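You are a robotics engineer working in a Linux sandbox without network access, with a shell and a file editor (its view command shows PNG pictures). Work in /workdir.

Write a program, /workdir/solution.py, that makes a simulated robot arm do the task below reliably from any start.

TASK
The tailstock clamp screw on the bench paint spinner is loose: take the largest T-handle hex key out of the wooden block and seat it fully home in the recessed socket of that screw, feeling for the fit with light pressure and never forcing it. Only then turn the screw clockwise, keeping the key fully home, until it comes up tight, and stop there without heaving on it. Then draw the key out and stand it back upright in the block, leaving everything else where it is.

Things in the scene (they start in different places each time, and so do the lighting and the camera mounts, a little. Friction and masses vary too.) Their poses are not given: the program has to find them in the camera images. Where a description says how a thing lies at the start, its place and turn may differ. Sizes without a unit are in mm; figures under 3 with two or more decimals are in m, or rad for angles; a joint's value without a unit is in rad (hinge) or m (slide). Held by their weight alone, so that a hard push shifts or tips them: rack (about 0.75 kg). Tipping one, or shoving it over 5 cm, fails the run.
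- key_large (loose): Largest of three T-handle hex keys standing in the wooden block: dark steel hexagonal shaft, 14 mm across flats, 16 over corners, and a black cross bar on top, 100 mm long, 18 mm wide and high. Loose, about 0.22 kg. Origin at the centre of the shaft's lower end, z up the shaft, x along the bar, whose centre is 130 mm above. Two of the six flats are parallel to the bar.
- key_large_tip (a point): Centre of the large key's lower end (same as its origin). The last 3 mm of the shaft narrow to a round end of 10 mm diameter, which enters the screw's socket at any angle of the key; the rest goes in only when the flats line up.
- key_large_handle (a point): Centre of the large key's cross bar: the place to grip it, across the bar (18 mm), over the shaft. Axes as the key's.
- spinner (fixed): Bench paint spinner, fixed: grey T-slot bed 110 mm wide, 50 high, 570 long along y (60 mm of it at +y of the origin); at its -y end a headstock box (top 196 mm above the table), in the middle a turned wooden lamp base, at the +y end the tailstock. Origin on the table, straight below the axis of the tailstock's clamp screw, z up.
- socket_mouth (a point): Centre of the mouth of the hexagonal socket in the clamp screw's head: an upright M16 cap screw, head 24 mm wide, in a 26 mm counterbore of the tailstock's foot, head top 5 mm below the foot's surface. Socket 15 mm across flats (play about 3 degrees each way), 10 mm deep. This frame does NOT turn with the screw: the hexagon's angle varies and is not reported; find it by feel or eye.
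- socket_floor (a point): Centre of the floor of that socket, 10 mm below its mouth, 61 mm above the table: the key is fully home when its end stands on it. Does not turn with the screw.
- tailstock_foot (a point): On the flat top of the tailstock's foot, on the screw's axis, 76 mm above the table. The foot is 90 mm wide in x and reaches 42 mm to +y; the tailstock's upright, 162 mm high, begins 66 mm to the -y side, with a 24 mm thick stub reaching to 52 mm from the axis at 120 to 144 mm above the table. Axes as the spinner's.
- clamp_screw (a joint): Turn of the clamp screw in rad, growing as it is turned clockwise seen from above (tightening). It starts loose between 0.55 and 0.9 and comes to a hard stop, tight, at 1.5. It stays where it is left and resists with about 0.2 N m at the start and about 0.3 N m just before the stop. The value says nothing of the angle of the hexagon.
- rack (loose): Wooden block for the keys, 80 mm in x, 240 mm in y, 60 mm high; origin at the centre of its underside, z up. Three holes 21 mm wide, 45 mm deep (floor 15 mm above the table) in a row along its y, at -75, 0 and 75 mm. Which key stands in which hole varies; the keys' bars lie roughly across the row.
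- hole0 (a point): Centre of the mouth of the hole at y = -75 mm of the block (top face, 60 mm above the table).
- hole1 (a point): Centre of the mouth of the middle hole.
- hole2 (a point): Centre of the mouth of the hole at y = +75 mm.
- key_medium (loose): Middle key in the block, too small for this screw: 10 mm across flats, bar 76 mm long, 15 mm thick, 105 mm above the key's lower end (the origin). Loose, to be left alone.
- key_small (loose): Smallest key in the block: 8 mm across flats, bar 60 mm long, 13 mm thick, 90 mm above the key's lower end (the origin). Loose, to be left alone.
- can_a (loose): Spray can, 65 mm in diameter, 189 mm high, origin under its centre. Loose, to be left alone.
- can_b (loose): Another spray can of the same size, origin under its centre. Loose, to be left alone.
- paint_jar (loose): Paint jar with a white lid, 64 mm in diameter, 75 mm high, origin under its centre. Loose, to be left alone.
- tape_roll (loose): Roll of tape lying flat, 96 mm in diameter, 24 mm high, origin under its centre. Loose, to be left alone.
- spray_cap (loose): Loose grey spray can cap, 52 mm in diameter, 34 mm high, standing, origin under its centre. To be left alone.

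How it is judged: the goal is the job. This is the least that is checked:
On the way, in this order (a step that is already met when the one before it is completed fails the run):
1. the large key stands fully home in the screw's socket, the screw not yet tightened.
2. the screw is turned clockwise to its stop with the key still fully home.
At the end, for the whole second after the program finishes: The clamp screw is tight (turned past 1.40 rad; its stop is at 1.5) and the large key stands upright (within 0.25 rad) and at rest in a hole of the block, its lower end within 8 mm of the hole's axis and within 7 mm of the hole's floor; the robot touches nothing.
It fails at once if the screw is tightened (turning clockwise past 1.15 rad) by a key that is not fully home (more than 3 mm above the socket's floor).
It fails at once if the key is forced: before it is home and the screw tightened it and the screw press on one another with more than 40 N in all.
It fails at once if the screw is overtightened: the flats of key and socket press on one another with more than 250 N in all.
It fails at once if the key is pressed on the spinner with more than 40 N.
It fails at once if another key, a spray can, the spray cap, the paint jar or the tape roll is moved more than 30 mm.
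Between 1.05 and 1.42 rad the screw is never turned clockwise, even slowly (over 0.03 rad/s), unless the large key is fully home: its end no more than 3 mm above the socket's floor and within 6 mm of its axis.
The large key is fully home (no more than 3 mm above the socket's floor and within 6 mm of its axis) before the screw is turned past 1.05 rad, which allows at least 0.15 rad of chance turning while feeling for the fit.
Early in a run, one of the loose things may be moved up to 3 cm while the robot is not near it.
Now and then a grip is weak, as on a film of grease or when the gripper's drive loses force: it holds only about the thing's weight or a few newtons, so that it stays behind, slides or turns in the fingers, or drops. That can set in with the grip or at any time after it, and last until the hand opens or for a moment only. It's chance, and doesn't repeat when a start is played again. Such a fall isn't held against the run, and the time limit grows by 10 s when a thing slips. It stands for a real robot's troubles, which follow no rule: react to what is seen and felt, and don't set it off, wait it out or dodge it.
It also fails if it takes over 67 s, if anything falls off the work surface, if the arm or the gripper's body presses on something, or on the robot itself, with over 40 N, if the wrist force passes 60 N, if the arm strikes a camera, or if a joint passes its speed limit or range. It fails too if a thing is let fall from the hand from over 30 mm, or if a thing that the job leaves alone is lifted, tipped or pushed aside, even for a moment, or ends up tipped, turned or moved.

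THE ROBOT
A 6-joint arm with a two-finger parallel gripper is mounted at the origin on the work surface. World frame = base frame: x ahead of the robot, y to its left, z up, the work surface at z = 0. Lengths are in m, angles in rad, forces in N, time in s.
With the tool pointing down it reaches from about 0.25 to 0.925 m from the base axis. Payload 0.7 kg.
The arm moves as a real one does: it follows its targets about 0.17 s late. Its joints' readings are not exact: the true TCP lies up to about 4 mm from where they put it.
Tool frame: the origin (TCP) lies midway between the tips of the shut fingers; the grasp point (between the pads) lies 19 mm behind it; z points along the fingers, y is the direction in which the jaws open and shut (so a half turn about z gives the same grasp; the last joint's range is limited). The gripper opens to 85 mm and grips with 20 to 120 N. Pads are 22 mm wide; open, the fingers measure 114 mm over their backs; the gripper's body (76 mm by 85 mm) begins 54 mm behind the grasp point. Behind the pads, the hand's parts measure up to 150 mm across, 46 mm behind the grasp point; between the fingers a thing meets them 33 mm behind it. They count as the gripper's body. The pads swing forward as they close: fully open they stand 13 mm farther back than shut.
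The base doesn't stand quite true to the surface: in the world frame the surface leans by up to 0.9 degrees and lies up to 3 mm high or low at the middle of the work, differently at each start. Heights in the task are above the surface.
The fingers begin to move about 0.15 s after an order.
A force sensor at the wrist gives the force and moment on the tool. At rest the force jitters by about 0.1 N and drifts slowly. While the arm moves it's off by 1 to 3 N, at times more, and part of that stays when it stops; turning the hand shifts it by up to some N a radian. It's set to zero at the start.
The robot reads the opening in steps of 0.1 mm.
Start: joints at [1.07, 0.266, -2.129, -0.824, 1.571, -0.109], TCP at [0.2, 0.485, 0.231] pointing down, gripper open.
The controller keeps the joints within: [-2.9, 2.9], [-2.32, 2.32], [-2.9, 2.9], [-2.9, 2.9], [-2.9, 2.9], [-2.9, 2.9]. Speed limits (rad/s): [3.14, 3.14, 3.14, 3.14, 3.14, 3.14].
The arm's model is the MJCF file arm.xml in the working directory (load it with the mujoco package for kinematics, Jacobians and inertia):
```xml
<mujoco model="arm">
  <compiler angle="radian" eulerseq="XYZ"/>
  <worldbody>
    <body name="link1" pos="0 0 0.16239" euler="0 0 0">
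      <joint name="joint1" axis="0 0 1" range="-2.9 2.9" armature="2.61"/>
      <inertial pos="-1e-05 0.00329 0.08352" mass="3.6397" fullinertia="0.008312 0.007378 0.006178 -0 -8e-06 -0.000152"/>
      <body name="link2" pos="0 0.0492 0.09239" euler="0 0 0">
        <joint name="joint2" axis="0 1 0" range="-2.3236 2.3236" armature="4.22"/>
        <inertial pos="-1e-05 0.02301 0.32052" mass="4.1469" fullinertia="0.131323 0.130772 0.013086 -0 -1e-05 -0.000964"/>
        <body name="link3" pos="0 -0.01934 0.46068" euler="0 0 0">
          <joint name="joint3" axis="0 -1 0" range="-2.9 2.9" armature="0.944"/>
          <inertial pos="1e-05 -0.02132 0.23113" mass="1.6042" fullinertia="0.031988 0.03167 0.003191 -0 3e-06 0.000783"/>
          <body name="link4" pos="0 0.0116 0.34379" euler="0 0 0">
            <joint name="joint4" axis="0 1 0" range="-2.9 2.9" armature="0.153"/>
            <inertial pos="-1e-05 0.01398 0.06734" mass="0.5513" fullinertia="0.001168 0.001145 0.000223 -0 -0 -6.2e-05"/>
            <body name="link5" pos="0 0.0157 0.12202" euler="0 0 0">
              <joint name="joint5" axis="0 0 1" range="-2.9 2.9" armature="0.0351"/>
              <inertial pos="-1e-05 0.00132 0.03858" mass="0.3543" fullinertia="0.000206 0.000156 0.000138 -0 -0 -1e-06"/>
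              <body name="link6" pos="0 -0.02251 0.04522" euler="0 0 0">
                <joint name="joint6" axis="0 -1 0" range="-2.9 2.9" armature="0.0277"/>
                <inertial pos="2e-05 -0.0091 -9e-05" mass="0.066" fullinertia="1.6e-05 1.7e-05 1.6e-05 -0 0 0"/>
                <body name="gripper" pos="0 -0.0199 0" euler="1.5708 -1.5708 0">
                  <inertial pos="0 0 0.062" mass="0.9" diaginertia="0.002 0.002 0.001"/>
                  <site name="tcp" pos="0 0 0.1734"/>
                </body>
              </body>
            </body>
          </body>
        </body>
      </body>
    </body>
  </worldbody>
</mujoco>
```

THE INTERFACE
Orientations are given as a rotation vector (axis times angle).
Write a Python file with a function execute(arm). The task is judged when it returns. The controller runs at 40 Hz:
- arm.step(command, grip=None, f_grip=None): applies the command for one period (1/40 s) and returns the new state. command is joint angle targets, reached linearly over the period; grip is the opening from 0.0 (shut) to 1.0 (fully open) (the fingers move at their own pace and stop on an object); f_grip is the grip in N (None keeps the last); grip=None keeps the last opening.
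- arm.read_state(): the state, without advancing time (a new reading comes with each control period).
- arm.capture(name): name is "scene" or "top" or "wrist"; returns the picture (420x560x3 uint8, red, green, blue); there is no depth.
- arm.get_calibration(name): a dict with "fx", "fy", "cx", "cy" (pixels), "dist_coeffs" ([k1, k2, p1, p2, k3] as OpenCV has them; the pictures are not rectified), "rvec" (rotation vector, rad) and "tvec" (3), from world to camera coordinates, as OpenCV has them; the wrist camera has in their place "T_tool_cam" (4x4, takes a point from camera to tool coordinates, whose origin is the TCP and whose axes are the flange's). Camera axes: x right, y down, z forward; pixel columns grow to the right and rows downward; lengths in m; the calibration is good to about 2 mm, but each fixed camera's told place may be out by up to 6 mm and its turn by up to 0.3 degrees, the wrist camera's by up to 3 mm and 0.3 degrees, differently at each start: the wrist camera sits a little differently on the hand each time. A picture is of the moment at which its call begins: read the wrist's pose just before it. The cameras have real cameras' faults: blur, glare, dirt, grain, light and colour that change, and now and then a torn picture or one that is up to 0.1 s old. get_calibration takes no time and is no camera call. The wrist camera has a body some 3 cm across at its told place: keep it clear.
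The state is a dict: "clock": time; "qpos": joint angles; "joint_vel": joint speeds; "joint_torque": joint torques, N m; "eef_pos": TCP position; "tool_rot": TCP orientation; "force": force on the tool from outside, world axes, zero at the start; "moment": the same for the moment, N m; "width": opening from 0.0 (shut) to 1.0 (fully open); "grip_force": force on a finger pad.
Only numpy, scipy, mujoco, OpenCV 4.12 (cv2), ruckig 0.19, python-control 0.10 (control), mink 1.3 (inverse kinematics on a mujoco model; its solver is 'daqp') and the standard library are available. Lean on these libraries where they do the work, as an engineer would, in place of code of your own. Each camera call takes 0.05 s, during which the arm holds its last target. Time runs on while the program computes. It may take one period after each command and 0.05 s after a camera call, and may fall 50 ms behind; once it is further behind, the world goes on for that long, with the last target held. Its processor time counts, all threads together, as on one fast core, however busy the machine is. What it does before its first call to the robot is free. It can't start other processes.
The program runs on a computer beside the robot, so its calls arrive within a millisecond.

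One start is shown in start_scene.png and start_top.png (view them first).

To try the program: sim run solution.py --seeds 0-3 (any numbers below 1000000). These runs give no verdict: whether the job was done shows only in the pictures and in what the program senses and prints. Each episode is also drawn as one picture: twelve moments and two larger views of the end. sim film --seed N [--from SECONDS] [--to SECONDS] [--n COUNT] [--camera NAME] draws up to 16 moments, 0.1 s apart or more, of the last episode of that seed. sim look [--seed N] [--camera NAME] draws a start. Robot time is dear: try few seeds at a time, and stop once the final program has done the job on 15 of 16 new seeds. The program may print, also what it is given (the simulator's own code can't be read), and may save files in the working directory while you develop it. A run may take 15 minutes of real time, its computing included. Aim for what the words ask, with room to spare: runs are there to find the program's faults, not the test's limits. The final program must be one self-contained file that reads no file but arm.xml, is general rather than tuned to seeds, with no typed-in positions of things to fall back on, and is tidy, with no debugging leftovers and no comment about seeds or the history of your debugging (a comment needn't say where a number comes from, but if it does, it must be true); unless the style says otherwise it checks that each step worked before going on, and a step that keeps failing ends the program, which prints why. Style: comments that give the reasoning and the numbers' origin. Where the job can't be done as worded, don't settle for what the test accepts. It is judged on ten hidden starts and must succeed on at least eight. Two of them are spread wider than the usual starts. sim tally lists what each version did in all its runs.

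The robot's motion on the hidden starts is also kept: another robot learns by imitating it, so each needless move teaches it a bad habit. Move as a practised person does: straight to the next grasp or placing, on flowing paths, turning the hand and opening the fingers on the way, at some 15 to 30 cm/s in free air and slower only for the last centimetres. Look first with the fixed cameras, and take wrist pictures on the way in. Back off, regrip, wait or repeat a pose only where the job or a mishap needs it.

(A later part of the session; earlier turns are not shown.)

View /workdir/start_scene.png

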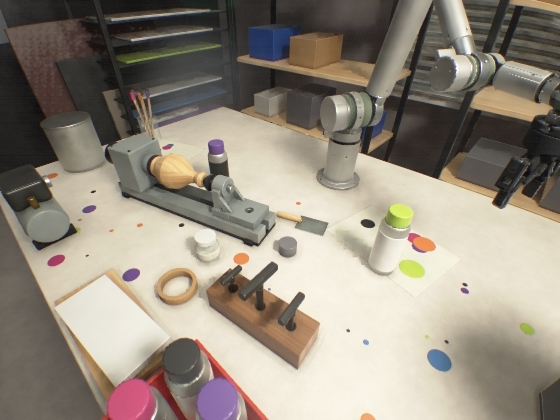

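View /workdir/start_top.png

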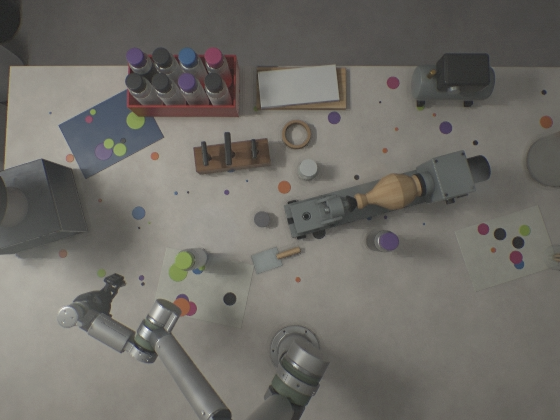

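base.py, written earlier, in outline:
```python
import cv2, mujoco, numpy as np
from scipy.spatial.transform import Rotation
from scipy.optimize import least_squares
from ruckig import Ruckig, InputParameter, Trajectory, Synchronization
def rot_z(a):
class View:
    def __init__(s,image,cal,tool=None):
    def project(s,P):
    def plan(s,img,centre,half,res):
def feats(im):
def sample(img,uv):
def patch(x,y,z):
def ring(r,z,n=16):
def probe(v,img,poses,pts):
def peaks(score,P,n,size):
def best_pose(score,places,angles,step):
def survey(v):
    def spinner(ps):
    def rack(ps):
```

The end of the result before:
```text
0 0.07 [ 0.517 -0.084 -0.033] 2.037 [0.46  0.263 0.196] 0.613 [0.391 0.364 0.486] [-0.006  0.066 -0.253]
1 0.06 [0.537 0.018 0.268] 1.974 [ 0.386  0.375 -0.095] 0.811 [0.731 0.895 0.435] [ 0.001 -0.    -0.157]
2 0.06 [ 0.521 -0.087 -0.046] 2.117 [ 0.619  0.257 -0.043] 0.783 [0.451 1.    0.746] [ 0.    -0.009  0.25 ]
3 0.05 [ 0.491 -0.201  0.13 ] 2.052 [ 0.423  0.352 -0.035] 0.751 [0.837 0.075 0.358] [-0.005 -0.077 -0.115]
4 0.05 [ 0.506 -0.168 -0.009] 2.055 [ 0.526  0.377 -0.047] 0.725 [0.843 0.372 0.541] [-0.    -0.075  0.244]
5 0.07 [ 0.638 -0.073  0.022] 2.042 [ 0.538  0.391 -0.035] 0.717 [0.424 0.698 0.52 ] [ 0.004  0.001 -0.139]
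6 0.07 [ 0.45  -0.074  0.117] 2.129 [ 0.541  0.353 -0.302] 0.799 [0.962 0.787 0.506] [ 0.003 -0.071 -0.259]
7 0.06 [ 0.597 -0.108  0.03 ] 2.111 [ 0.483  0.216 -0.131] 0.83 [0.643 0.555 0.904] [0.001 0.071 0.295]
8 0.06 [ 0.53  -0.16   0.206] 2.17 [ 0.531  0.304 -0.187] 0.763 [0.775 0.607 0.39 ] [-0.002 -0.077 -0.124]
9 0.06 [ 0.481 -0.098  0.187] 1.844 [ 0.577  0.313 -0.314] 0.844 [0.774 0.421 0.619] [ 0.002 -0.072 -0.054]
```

```bash
cd /workdir; cat base.py > ex1.py; cat >> ex1.py <<'E'
import pickle
class Rob:
    def __init__(s,arm):
        s.m=mujoco.MjModel.from_xml_path('arm.xml'); s.d=mujoco.MjData(s.m); s.arm=arm
        s.st=arm.read_state(); s.q=s.st['qpos'].copy(); p,R=s.fk(s.q); s.x=np.r_[p,np.arctan2(R[1,0],R[0,0])]; s.log=[]; s.pics=[]; s.tag=''
    def fk(s,q):
        s.d.qpos[:]=q; mujoco.mj_kinematics(s.m,s.d); mujoco.mj_comPos(s.m,s.d); return s.d.site_xpos[0].copy(),s.d.site_xmat[0].reshape(3,3).copy()
    def step(s,x,**k):
        s.x=np.array(x); J=np.zeros((6,6))
        for i in range(3):
            p,R=s.fk(s.q); mujoco.mj_jacSite(s.m,s.d,J[:3],J[3:],0)
            s.q=s.q+np.linalg.solve(J,np.r_[x[:3]-p,Rotation.from_matrix(rot_z(x[3])@DOWN@R.T).as_rotvec()])
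        s.st=s.arm.step(s.q,**k); s.log.append((s.tag,s.x,s.q,s.st))
    def pic(s,n='wrist'):
        st=s.arm.read_state(); s.pics.append((s.tag,n,st,s.arm.capture(n)))
    def go(s,x,T,every=0,stop=None,**k):
        x0=s.x.copy(); t0=s.arm.read_state()['clock']; i=0
        while 1:
            u=min(1,(s.arm.read_state()['clock']+.025-t0)/T); s.step(x0+(np.array(x)-x0)*(u*u*(3-2*u) if stop is None else u),**k); i+=1
            if u>=1 or (stop and stop()): break
            if every and i%every==0: s.pic()
def execute(arm):
    r=Rob(arm); cal={n:arm.get_calibration(n) for n in ('top','scene','wrist')}
    sp,rk,ks=survey(View(arm.capture('top'),cal['top'])); k=max(ks,key=lambda k:k[1])[0]; S=sp[0]
    try:
        r.tag='in'; r.go([*k[:2],.235,k[2]],2.2,12,grip=.6); r.go(r.x,.4); r.pic()
        r.tag='down'; r.go([*k[:2],.17,k[2]],.6); r.go(r.x,.4); r.pic(); r.go([*k[:2],.126,k[2]],.6); r.go(r.x,.4); r.pic()
        r.tag='grip'; r.go(r.x,1,grip=0,f_grip=80); r.pic()
        r.tag='lift'; r.go([*k[:2],.26,k[2]],1); r.pic()
        r.tag='carry'; r.go([S[0],S[1]+.06,.23,0],2,25); r.go(r.x,.4); r.pic(); r.go([S[0],S[1]+.025,.205,0],.5); r.go(r.x,.4); r.pic(); r.go([S[0],S[1],.2,0],.5); r.go(r.x,.4); r.pic()
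        r.tag='touch'; f0=r.st['force'][2]; r.go([S[0],S[1],.168,0],4,stop=lambda:r.st['force'][2]-f0>3); r.tag='hold'; r.go(r.x,1); r.pic(); r.pic('scene')
        r.tag='up'; r.go(r.x+[0,0,.003,0],1.5,stop=lambda:0)
    finally: pickle.dump((cal,r.log,r.pics),open('data/ex1.pk','wb'))
E
sim run ex1.py --seeds 2; cat > mont.py <<'E'
import cv2,numpy as np
def gam(im):
    f=im/255.; return (np.clip(f/np.percentile(f,98),0,1)**.6*255).astype('u1')[...,::-1].copy()
def mont(I,n,f='m.png'):
    I=I+[I[0]*0]*(-len(I)%n); cv2.imwrite(f,np.vstack([np.hstack(I[i:i+n]) for i in range(0,len(I),n)]))
E
python -c "
from mont import *; import pickle
c,l,p=pickle.load(open('data/ex1.pk','rb')); print([(x[0],round(x[2]['clock'],2)) for x in p]); mont([gam(x[3]) for x in p[2:]],4)"
```

View /workdir/m.png

```text
seed 2: ran (17.5 s)
  peaks (forces smoothed over 0.04 s; joint_speed as a share of its limit): {'wrist_N': 11.05, 'joint_speed': 0.19}
seed 2 drawn, picture: /workdir/pics/film_11_2.png
1 run
[('in', 0.35), ('in', 0.7), ('in', 1.05), ('in', 1.4), ('in', 1.75), ('in', 2.1), ('in', 2.67), ('down', 3.77), ('down', 4.83), ('grip', 5.88), ('lift', 6.92), ('carry', 7.6), ('carry', 8.28), ('carry', 8.95), ('carry', 9.43), ('carry', 10.38), ('carry', 11.32), ('hold', 14.6), ('hold', 14.65)]
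```

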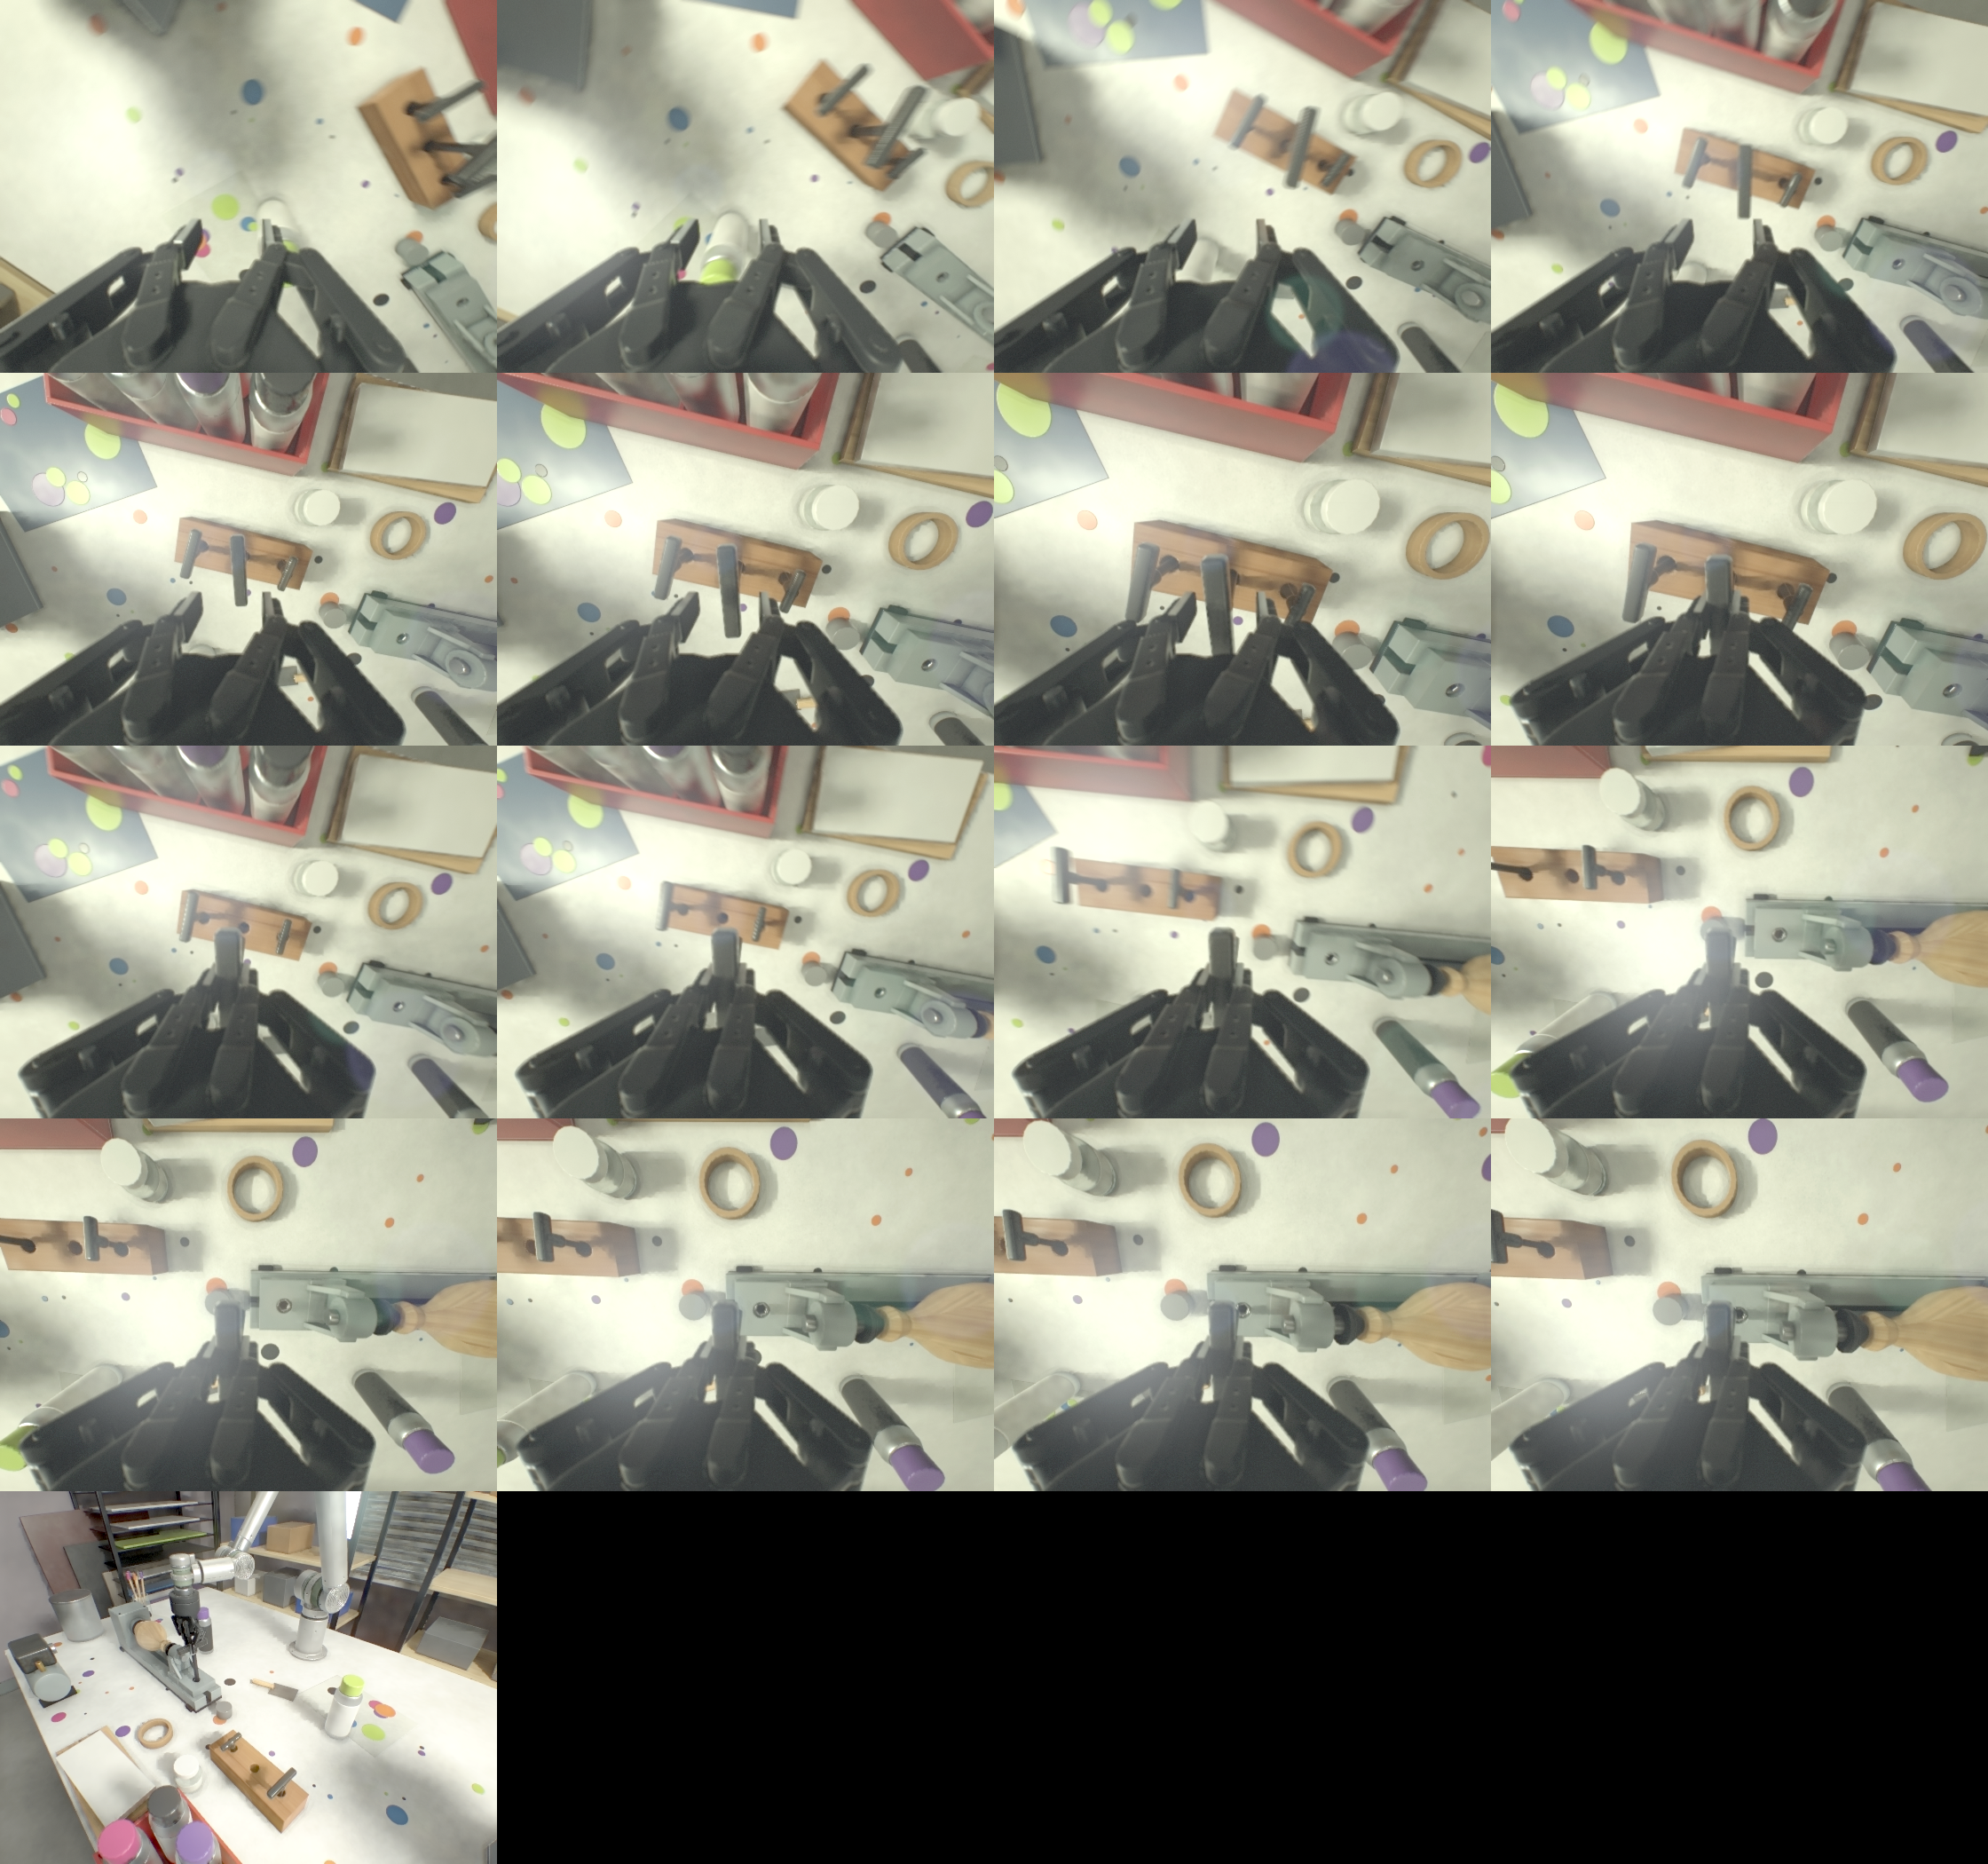

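```bash
cd /workdir; cat > t3.py <<'E'
from mont import *; from base import *; import pickle
np.set_printoptions(precision=3,suppress=True,linewidth=200)
c,l,p=pickle.load(open('data/ex1.pk','rb'))
I=[]
for i in (6,7,8,10,12,14,15,16,17):
    st=p[i][2]; R=Rotation.from_rotvec(st['tool_rot']).as_matrix(); v=View(p[i][3],c['wrist'],(st['eef_pos'],R))
    im=cv2.resize(gam(v.image[175:305,215:345]),None,fx=5,fy=5,interpolation=cv2.INTER_CUBIC)
    if i>7:
      for u in v.project(st['eef_pos']+np.r_[patch([.05],[-.009,.009],[-.01,-.028]),[[0,0,.111]],patch([.011],np.array([-1,1])*st['width']*.0425,[0,-.037])]@R.T): cv2.circle(im,tuple(((u-[215,175]+.5)*5).astype(int)),2,(0,0,255),-1)
    I.append(im)
mont(I,3)
for i,(t,x,q,s) in enumerate(l):
    if i%6==0 or t=='hold' and i%2==0 or 28<i<50: print(t,'%.2f'%s['clock'],'%.2f'%(x[2]*1e3),((s['eef_pos']-x[:3])*1e3).round(2),s['force'].round(1),s['moment'],'%.1f %.0f v%.3f'%(s['width']*85,s['grip_force'],s['joint_vel'][0]))
E
python t3.py
```

View /workdir/m.png

```text
in 0.07 230.79 [-0.16  0.09  0.01] [-0.1 -0.1 -0. ] [-0.002 -0.     0.001] 85.0 0 v0.001
in 0.23 230.86 [-7.44  4.22 -0.07] [-0.5  0.4 -0.1] [0.011 0.031 0.004] 82.6 0 v-0.017
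in 0.42 231.11 [-21.01  12.56  -1.07] [-0.2 -0.3 -1. ] [-0.001 -0.024 -0.006] 55.0 0 v-0.190
in 0.57 231.39 [-29.95  17.43  -1.23] [-0.1  0.7  0.5] [0.012 0.014 0.002] 51.0 0 v-0.364
in 0.78 231.86 [-38.49  22.4   -1.13] [ 0.6 -1.1  0.5] [-0.025 -0.052  0.003] 51.0 0 v-0.411
in 0.90 232.19 [-45.31  24.49  -1.38] [ 0.3 -1.1 -0.1] [ 0.007  0.039 -0.007] 51.0 0 v-0.551
in 0.93 232.26 [-45.83  24.55  -1.04] [-0.5 -0.3  0.5] [ 0.002  0.02  -0.008] 51.0 0 v-0.559
in 0.95 232.33 [-46.21  24.72  -0.53] [-0.5 -0.3  0.3] [-0.003  0.018 -0.003] 51.0 0 v-0.568
in 0.97 232.40 [-46.5   24.95  -0.06] [-0.4  0.   1.9] [-0.001  0.01  -0.   ] 51.0 0 v-0.567
in 1.00 232.47 [-46.78  25.19   0.34] [-0.1  0.5  1.2] [-0.002  0.008 -0.001] 51.0 0 v-0.568
in 1.02 232.54 [-47.05  25.43   0.61] [ 0.1 -0.3  0.9] [ 0.002  0.004 -0.001] 51.0 0 v-0.572
in 1.05 232.61 [-47.34  25.65   0.79] [-0.1 -0.6  0.4] [-0.002  0.006 -0.002] 51.0 0 v-0.570
in 1.12 232.82 [-48.64  26.43   0.95] [ 1.1 -0.7  0.5] [-0.038 -0.079 -0.002] 51.0 0 v-0.505
in 1.15 232.89 [-49.95  27.1    0.91] [-0.8 -0.6  1.3] [ 0.021  0.033 -0.004] 51.0 0 v-0.478
in 1.18 232.97 [-51.07  27.65   0.87] [-2.  -0.3 -0.3] [ 0.031  0.06  -0.003] 51.0 0 v-0.515
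in 1.20 233.04 [-51.59  27.94   0.87] [-2.  -0.2 -0.3] [ 0.022  0.052 -0.004] 51.0 0 v-0.553
in 1.23 233.11 [-51.59  28.03   0.93] [-1.5 -1.3  0.1] [ 0.013  0.027 -0.001] 51.0 0 v-0.576
in 1.25 233.18 [-51.3   27.99   1.  ] [-0.6 -0.7 -0.8] [ 0.007  0.014 -0.002] 51.0 0 v-0.583
in 1.27 233.25 [-50.87  27.87   1.06] [-1.1 -1.6  1. ] [ 0.004  0.009 -0.006] 51.0 0 v-0.582
in 1.30 233.32 [-50.39  27.67   1.1 ] [ 0.2 -1.8 -0.5] [-0.005 -0.002 -0.004] 51.0 0 v-0.575
in 1.32 233.39 [-49.93  27.44   1.13] [-0.4 -1.4 -1. ] [ 0.003  0.005 -0.01 ] 51.0 0 v-0.566
in 1.35 233.46 [-49.49  27.2    1.12] [-1.3 -0.6 -1.5] [-0.002 -0.008 -0.003] 51.0 0 v-0.554
in 1.38 233.53 [-49.07  26.95   1.12] [-0.3 -1.4 -1.2] [-0.003 -0.001 -0.008] 51.0 0 v-0.543
in 1.40 233.60 [-48.65  26.68   1.12] [ 0.9 -1.7 -1.6] [-0.003 -0.005 -0.005] 51.0 0 v-0.530
in 1.48 233.80 [-47.8   26.12   1.11] [ 1.7 -0.6 -1.5] [-0.034 -0.089 -0.011] 51.0 0 v-0.448
in 1.50 233.87 [-48.32  26.32   1.06] [ 0.3 -0.8 -0.9] [ 0.008  0.011 -0.005] 51.0 0 v-0.417
in 1.62 234.17 [-45.7   24.96   1.31] [ 0.5 -0.6 -0.9] [ 0.004 -0.008 -0.004] 51.0 0 v-0.456
in 1.82 234.59 [-36.99  19.71   1.27] [ 1.6 -0.5 -0.9] [-0.036 -0.067 -0.006] 51.0 0 v-0.308
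in 1.98 234.82 [-30.29  15.78   1.44] [-1.   0.3 -0.9] [-0.001 -0.016 -0.007] 51.0 0 v-0.272
in 2.17 234.99 [-16.14   7.52   1.28] [ 0.2  0.1 -0.1] [-0.017 -0.032 -0.004] 51.0 0 v-0.138
in 2.33 235.00 [-5.4   2.25  0.71] [ 0.1 -0.4 -0.2] [-0.01  -0.032 -0.009] 51.0 0 v-0.060
in 2.48 235.00 [-1.38  0.47  0.16] [-0.5 -0.5 -0.2] [-0.002 -0.011 -0.006] 51.0 0 v-0.008
in 2.62 235.00 [-0.53  0.34  0.16] [-0.5 -0.4  0. ] [ 0.004  0.    -0.006] 51.0 0 v-0.001
down 2.83 230.19 [-0.22  0.2   4.78] [-0.7 -0.5 -0. ] [ 0.004  0.002 -0.005] 51.0 0 v-0.001
down 2.98 210.55 [ 2.    0.75 21.04] [ 0.  -0.5  1.3] [ 0.016 -0.032 -0.008] 51.0 0 v-0.003
down 3.12 186.85 [ 1.56  0.54 26.35] [-0.5 -0.5  0.1] [ 0.005  0.008 -0.01 ] 51.0 0 v-0.000
down 3.27 171.28 [ 1.21  0.39 19.38] [-0.4 -0.3 -0.9] [ 0.004  0.    -0.005] 51.0 0 v-0.002
down 3.42 170.00 [0.5  0.13 4.77] [-0.6 -0.5 -0.5] [ 0.009 -0.003 -0.006] 51.0 0 v-0.001
down 3.58 170.00 [0.38 0.11 1.07] [-0.3 -0.3  0.2] [-0.001 -0.001 -0.007] 51.0 0 v0.000
down 3.73 170.00 [0.36 0.09 0.82] [-0.5 -0.4  0.3] [ 0.005  0.    -0.009] 51.0 0 v0.001
down 3.92 166.74 [0.18 0.04 3.59] [-0.3 -0.2  0.5] [ 0.008  0.003 -0.002] 51.0 0 v0.000
down 4.08 153.45 [ 0.41  0.11 13.13] [ 0.2 -0.6  0.2] [ 0.007 -0.004 -0.004] 51.0 0 v-0.001
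down 4.22 137.41 [ 0.2   0.04 16.87] [-0.4 -0.1  0.2] [0.007 0.002 0.001] 51.0 0 v0.000
down 4.38 126.87 [-0.14 -0.05 11.93] [-1.2 -0.4 -0.1] [ 0.006 -0.002 -0.011] 51.0 0 v-0.001
down 4.53 126.00 [-0.4  -0.15  2.37] [-1.  -0.2 -0. ] [ 0.005  0.002 -0.011] 51.0 0 v-0.000
down 4.67 126.00 [-0.05 -0.02  0.37] [-0.4 -0.4  0.2] [ 0.001 -0.004 -0.005] 51.0 0 v0.000
down 4.83 126.00 [0.13 0.02 0.42] [-0.3 -0.3 -0. ] [ 0.006  0.001 -0.008] 51.0 0 v0.000
grip 5.03 126.00 [0.07 0.   0.22] [-0.2 -0.5  0.1] [ 0.012 -0.001 -0.003] 51.0 0 v-0.001
grip 5.17 126.00 [ 0.06 -0.    0.11] [-0.3 -0.2 -0.1] [ 0.009 -0.008  0.002] 30.3 0 v-0.001
grip 5.33 126.00 [0.33 0.13 0.34] [-0.4  0.   1.9] [ 0.034  0.04  -0.007] 16.6 79 v-0.003
grip 5.47 126.00 [0.32 0.13 0.33] [-0.4 -0.1  2.1] [ 0.048  0.039 -0.008] 16.6 79 v0.000
grip 5.62 126.00 [0.32 0.12 0.34] [-0.5 -0.2  2.1] [ 0.054  0.038 -0.009] 16.6 79 v-0.001
grip 5.78 126.00 [0.31 0.13 0.33] [-0.5 -0.2  2. ] [ 0.059  0.037 -0.005] 16.6 79 v0.001
lift 5.97 126.97 [ 0.33  0.12 -0.63] [-0.5 -0.1  2.1] [ 0.059  0.034 -0.   ] 16.6 79 v0.001
lift 6.12 139.94 [ -0.1    0.   -13.65] [1.3 0.5 7.2] [ 0.23  -0.408 -0.016] 16.6 80 v-0.001
lift 6.28 163.75 [ -4.6   -1.39 -32.02] [-0.4 -1.4 -3.8] [ 0.063 -0.126 -0.018] 16.6 79 v-0.001
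lift 6.42 193.00 [ -3.15  -0.94 -37.01] [-0.1 -0.6 -2.5] [ 0.015 -0.036 -0.005] 16.6 79 v0.001
lift 6.58 222.25 [ -2.71  -0.81 -38.1 ] [ 0.2 -0.5 -3.1] [ 0.015 -0.023 -0.004] 16.6 79 v-0.000
lift 6.72 246.06 [ -2.3   -0.67 -33.17] [ 0.4  0.6 -2.3] [ 0.015 -0.027 -0.011] 16.6 79 v0.000
lift 6.88 259.03 [ -2.02  -0.6  -22.05] [ 0.  -0.6 -0.3] [ 0.02  -0.022 -0.012] 16.6 79 v0.001
carry 7.08 259.78 [-0.34  1.69 -5.11] [-0.1 -0.2 -1.6] [ 0.017 -0.029 -0.002] 16.6 79 v-0.001
carry 7.22 258.71 [ 3.58  9.6  -0.06] [-0.5  0.1 -2.2] [ 0.043 -0.008 -0.008] 16.6 79 v-0.049
carry 7.38 256.88 [ 6.71 17.15  2.26] [-0.6  0.3 -1.5] [ 0.043 -0.023 -0.004] 16.6 79 v-0.113
carry 7.53 254.44 [ 8.51 23.17  2.58] [ 0.4  0.3 -1.3] [ 0.034 -0.022 -0.002] 16.6 79 v-0.175
carry 7.72 250.51 [11.35 30.7   3.65] [-0.3 -0.1 -2.8] [ 0.089 -0.047 -0.005] 16.6 79 v-0.219
carry 7.88 247.24 [12.16 32.85  3.79] [-1.  -0.9 -1.6] [ 0.018 -0.014 -0.004] 16.6 79 v-0.300
carry 8.03 243.88 [12.55 33.55  4.04] [-0.7 -0.3 -1.4] [ 0.015 -0.014 -0.014] 16.6 79 v-0.326
carry 8.18 240.56 [12.46 33.29  4.08] [-0.5 -0.7 -1.6] [ 0.009 -0.009 -0.011] 16.6 79 v-0.344
carry 8.38 236.48 [11.75 31.7   3.94] [-0.9  0.  -2.3] [ 0.034 -0.004 -0.006] 16.6 79 v-0.291
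carry 8.53 233.87 [10.4  28.    3.49] [ 0.4 -1.  -1.9] [-0.018 -0.008 -0.008] 16.6 79 v-0.344
carry 8.68 231.82 [ 8.11 21.81  2.87] [-0.2 -0.1 -1.7] [-0.015 -0.006 -0.009] 16.6 79 v-0.286
carry 8.82 230.48 [ 5.55 14.89  1.95] [-0.9 -1.1 -2.1] [-0.019 -0.    -0.001] 16.6 79 v-0.212
carry 9.03 230.00 [1.56 4.08 0.53] [-1.  -1.1 -2.1] [-0.025  0.001 -0.009] 16.6 79 v-0.085
carry 9.18 230.00 [0.35 0.84 0.13] [-0.5 -0.4 -2.1] [-0.002 -0.013 -0.01 ] 16.6 79 v-0.015
carry 9.32 230.00 [0.1  0.34 0.01] [-0.3 -0.4 -2. ] [ 0.009 -0.015 -0.004] 16.6 79 v-0.002
carry 9.53 229.30 [0.04 1.14 0.7 ] [-0.6 -0.5 -2. ] [ 0.021 -0.015 -0.003] 16.6 79 v-0.001
carry 9.68 221.20 [ 0.19 10.32  8.94] [-0.3  0.3 -1.8] [ 0.061 -0.015 -0.011] 16.6 79 v-0.073
carry 9.82 210.40 [ 0.55 15.37 14.36] [-0.1 -0.8 -2.2] [ 0.036 -0.008 -0.006] 16.6 79 v-0.170
carry 9.97 205.00 [0.   9.3  7.88] [-0.3 -1.2 -1.6] [-0.02  -0.01  -0.004] 16.6 79 v-0.153
carry 10.12 205.00 [-0.25  1.6   1.27] [-0.4 -0.9 -2.3] [-0.021 -0.011 -0.007] 16.6 79 v-0.042
carry 10.28 205.00 [0.02 0.22 0.37] [-0.4 -0.4 -2.1] [ 0.012 -0.019 -0.007] 16.6 79 v-0.003
carry 10.47 204.86 [0.06 0.86 0.38] [-0.5 -0.4 -2.2] [ 0.022 -0.016 -0.007] 16.6 79 v0.000
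carry 10.62 203.24 [0.04 7.46 1.62] [-0.4  0.1 -2.1] [ 0.045 -0.01  -0.002] 16.6 79 v-0.051
carry 10.78 201.08 [-0.3  11.12  2.02] [-0.2 -0.  -1.9] [ 0.028 -0.017 -0.012] 16.6 79 v-0.120
carry 10.93 200.00 [-1.03  6.89  0.49] [-0.4 -0.7 -1.5] [-0.016 -0.015 -0.003] 16.6 79 v-0.107
carry 11.07 200.00 [-1.54  1.52 -1.03] [-0.4 -0.5 -1.7] [-0.005 -0.008 -0.003] 16.6 79 v-0.031
carry 11.22 200.00 [-1.57  0.59 -1.19] [-0.4 -0.3 -1.9] [ 0.009 -0.015 -0.004] 16.6 79 v-0.003
touch 11.43 199.60 [-0.59  0.27 -0.02] [-0.5 -0.2 -1.8] [ 0.013 -0.017 -0.011] 16.6 79 v-0.001
touch 11.57 198.40 [-0.12  0.1   1.14] [-0.4 -0.4 -2. ] [ 0.013 -0.009 -0.011] 16.6 79 v-0.001
touch 11.72 197.20 [ 0.42 -0.11  1.6 ] [-0.5 -0.3 -1.8] [ 0.012 -0.017 -0.004] 16.6 79 v-0.001
touch 11.88 196.00 [ 1.08 -0.31  2.13] [-0.3 -0.5 -1.8] [-0.009 -0.008 -0.005] 16.6 79 v-0.001
touch 12.03 194.80 [ 1.78 -0.48  2.69] [-0.4 -0.3 -1.9] [ 0.017 -0.012  0.002] 16.6 79 v-0.000
touch 12.18 193.60 [ 1.26 -0.34  2.3 ] [-0.4 -0.1 -2.2] [ 0.018 -0.012 -0.009] 16.6 79 v-0.002
touch 12.32 192.40 [ 0.54 -0.13  1.72] [-0.4 -0.3 -1.9] [ 0.016 -0.007 -0.005] 16.6 79 v0.001
touch 12.47 191.20 [ 0.26 -0.06  1.51] [-0.5 -0.5 -1.9] [ 0.012 -0.007 -0.006] 16.6 79 v-0.001
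touch 12.62 190.00 [ 0.12 -0.03  1.42] [-0.6 -0.6 -1.8] [ 0.017 -0.014 -0.014] 16.6 79 v-0.001
touch 12.78 188.80 [ 0.06 -0.01  1.36] [-0.3 -0.2 -1.9] [ 0.008 -0.013 -0.011] 16.6 79 v-0.001
touch 12.93 187.60 [0.03 0.   1.33] [-0.7 -0.3 -1.9] [ 0.008 -0.021 -0.004] 16.6 79 v0.001
touch 13.07 186.40 [0.02 0.01 1.33] [-0.4 -0.4 -1.8] [ 0.017 -0.012 -0.004] 16.6 79 v-0.000
touch 13.22 185.20 [0.01 0.   1.33] [-0.6 -0.4 -1.9] [ 0.016 -0.015 -0.008] 16.6 79 v0.001
touch 13.38 184.00 [0.01 0.   1.33] [-0.3 -0.4 -2.1] [ 0.006 -0.015 -0.014] 16.6 79 v-0.000
touch 13.53 182.80 [0.01 0.01 1.32] [-0.6 -0.3 -1.6] [ 0.017 -0.007 -0.003] 16.6 79 v-0.000
hold 13.62 182.20 [ 0.45 -0.1   1.67] [-1.5  0.1  2.8] [ 0.211  0.293 -0.01 ] 16.6 79 v0.000
hold 13.68 182.20 [ 0.62 -0.15  1.55] [-1.7  0.4  4.3] [ 0.272  0.418 -0.005] 16.6 80 v0.000
hold 13.72 182.20 [ 0.76 -0.17  1.44] [-2.1  0.5  5.4] [0.306 0.493 0.002] 16.6 80 v-0.000
hold 13.78 182.20 [ 0.83 -0.2   1.38] [-2.   0.7  6.3] [0.331 0.541 0.002] 16.6 80 v0.001
hold 13.82 182.20 [ 0.88 -0.21  1.35] [-2.2  0.4  6.5] [0.342 0.572 0.003] 16.6 80 v0.001
hold 13.88 182.20 [ 0.89 -0.21  1.33] [-2.3  0.7  6.6] [ 0.346  0.583 -0.   ] 16.6 80 v-0.001
hold 13.93 182.20 [ 0.91 -0.22  1.32] [-2.2  0.8  6.6] [ 0.355  0.596 -0.001] 16.6 80 v-0.000
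hold 13.97 182.20 [ 0.92 -0.21  1.32] [-2.3  0.6  6.6] [ 0.357  0.599 -0.001] 16.6 80 v-0.001
hold 14.03 182.20 [ 0.91 -0.22  1.32] [-2.3  0.7  6.7] [ 0.36   0.602 -0.002] 16.6 80 v0.001
hold 14.07 182.20 [ 0.92 -0.22  1.32] [-2.3  0.6  6.8] [ 0.351  0.6   -0.003] 16.6 80 v0.001
hold 14.12 182.20 [ 0.91 -0.23  1.31] [-2.3  0.6  6.6] [ 0.357  0.604 -0.002] 16.6 80 v0.001
hold 14.18 182.20 [ 0.91 -0.22  1.32] [-2.4  0.7  6.8] [ 0.361  0.605 -0.001] 16.6 80 v-0.001
hold 14.22 182.20 [ 0.92 -0.22  1.32] [-2.3  0.6  6.8] [ 0.36   0.605 -0.003] 16.6 80 v0.002
hold 14.28 182.20 [ 0.92 -0.21  1.31] [-2.3  0.6  6.7] [ 0.358  0.607 -0.001] 16.6 80 v0.000
hold 14.32 182.20 [ 0.92 -0.22  1.32] [-2.3  0.8  6.6] [0.362 0.606 0.   ] 16.6 80 v0.000
hold 14.38 182.20 [ 0.92 -0.22  1.32] [-2.4  0.6  6.8] [ 0.36   0.607 -0.   ] 16.6 80 v-0.001
hold 14.43 182.20 [ 0.91 -0.22  1.31] [-2.3  0.7  6.7] [ 0.363  0.608 -0.003] 16.6 80 v-0.000
hold 14.47 182.20 [ 0.92 -0.22  1.32] [-2.3  0.7  6.7] [0.358 0.605 0.005] 16.6 80 v-0.001
hold 14.53 182.20 [ 0.92 -0.22  1.32] [-2.3  0.8  6.6] [ 0.359  0.606 -0.003] 16.6 80 v0.001
hold 14.57 182.20 [ 0.91 -0.22  1.31] [-2.3  0.6  6.7] [ 0.362  0.607 -0.003] 16.6 80 v-0.001
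up 14.82 182.45 [ 0.92 -0.21  1.06] [-2.4  0.6  6.7] [ 0.366  0.608 -0.   ] 16.6 80 v-0.000
up 14.97 182.75 [ 0.92 -0.22  0.77] [-2.3  0.5  6.7] [0.363 0.608 0.002] 16.6 80 v0.001
up 15.12 183.05 [ 0.92 -0.22  0.46] [-2.3  0.7  6.7] [ 0.351  0.608 -0.002] 16.6 80 v-0.000
up 15.28 183.35 [ 0.92 -0.22  0.16] [-2.4  0.7  6.7] [ 0.365  0.607 -0.003] 16.6 80 v-0.000
up 15.43 183.65 [ 0.92 -0.22 -0.13] [-2.3  0.7  6.7] [0.356 0.604 0.004] 16.6 80 v0.001
up 15.57 183.95 [ 0.92 -0.22 -0.43] [-2.4  0.8  6.7] [ 0.355  0.605 -0.003] 16.6 80 v-0.001
up 15.72 184.25 [ 0.88 -0.21 -0.76] [-2.2  0.5  7.5] [0.316 0.564 0.003] 16.6 80 v-0.001
up 15.88 184.55 [ 0.8  -0.21 -1.12] [-2.1  0.4  8.3] [ 0.264  0.493 -0.005] 16.6 80 v-0.002
up 16.02 184.85 [ 0.72 -0.17 -1.47] [-1.8  0.1  9.3] [ 0.207  0.424 -0.004] 16.6 80 v-0.001
up 16.18 185.15 [ 0.65 -0.16 -1.82] [-1.6  0.1 10.1] [ 0.162  0.359 -0.004] 16.6 81 v0.000
```

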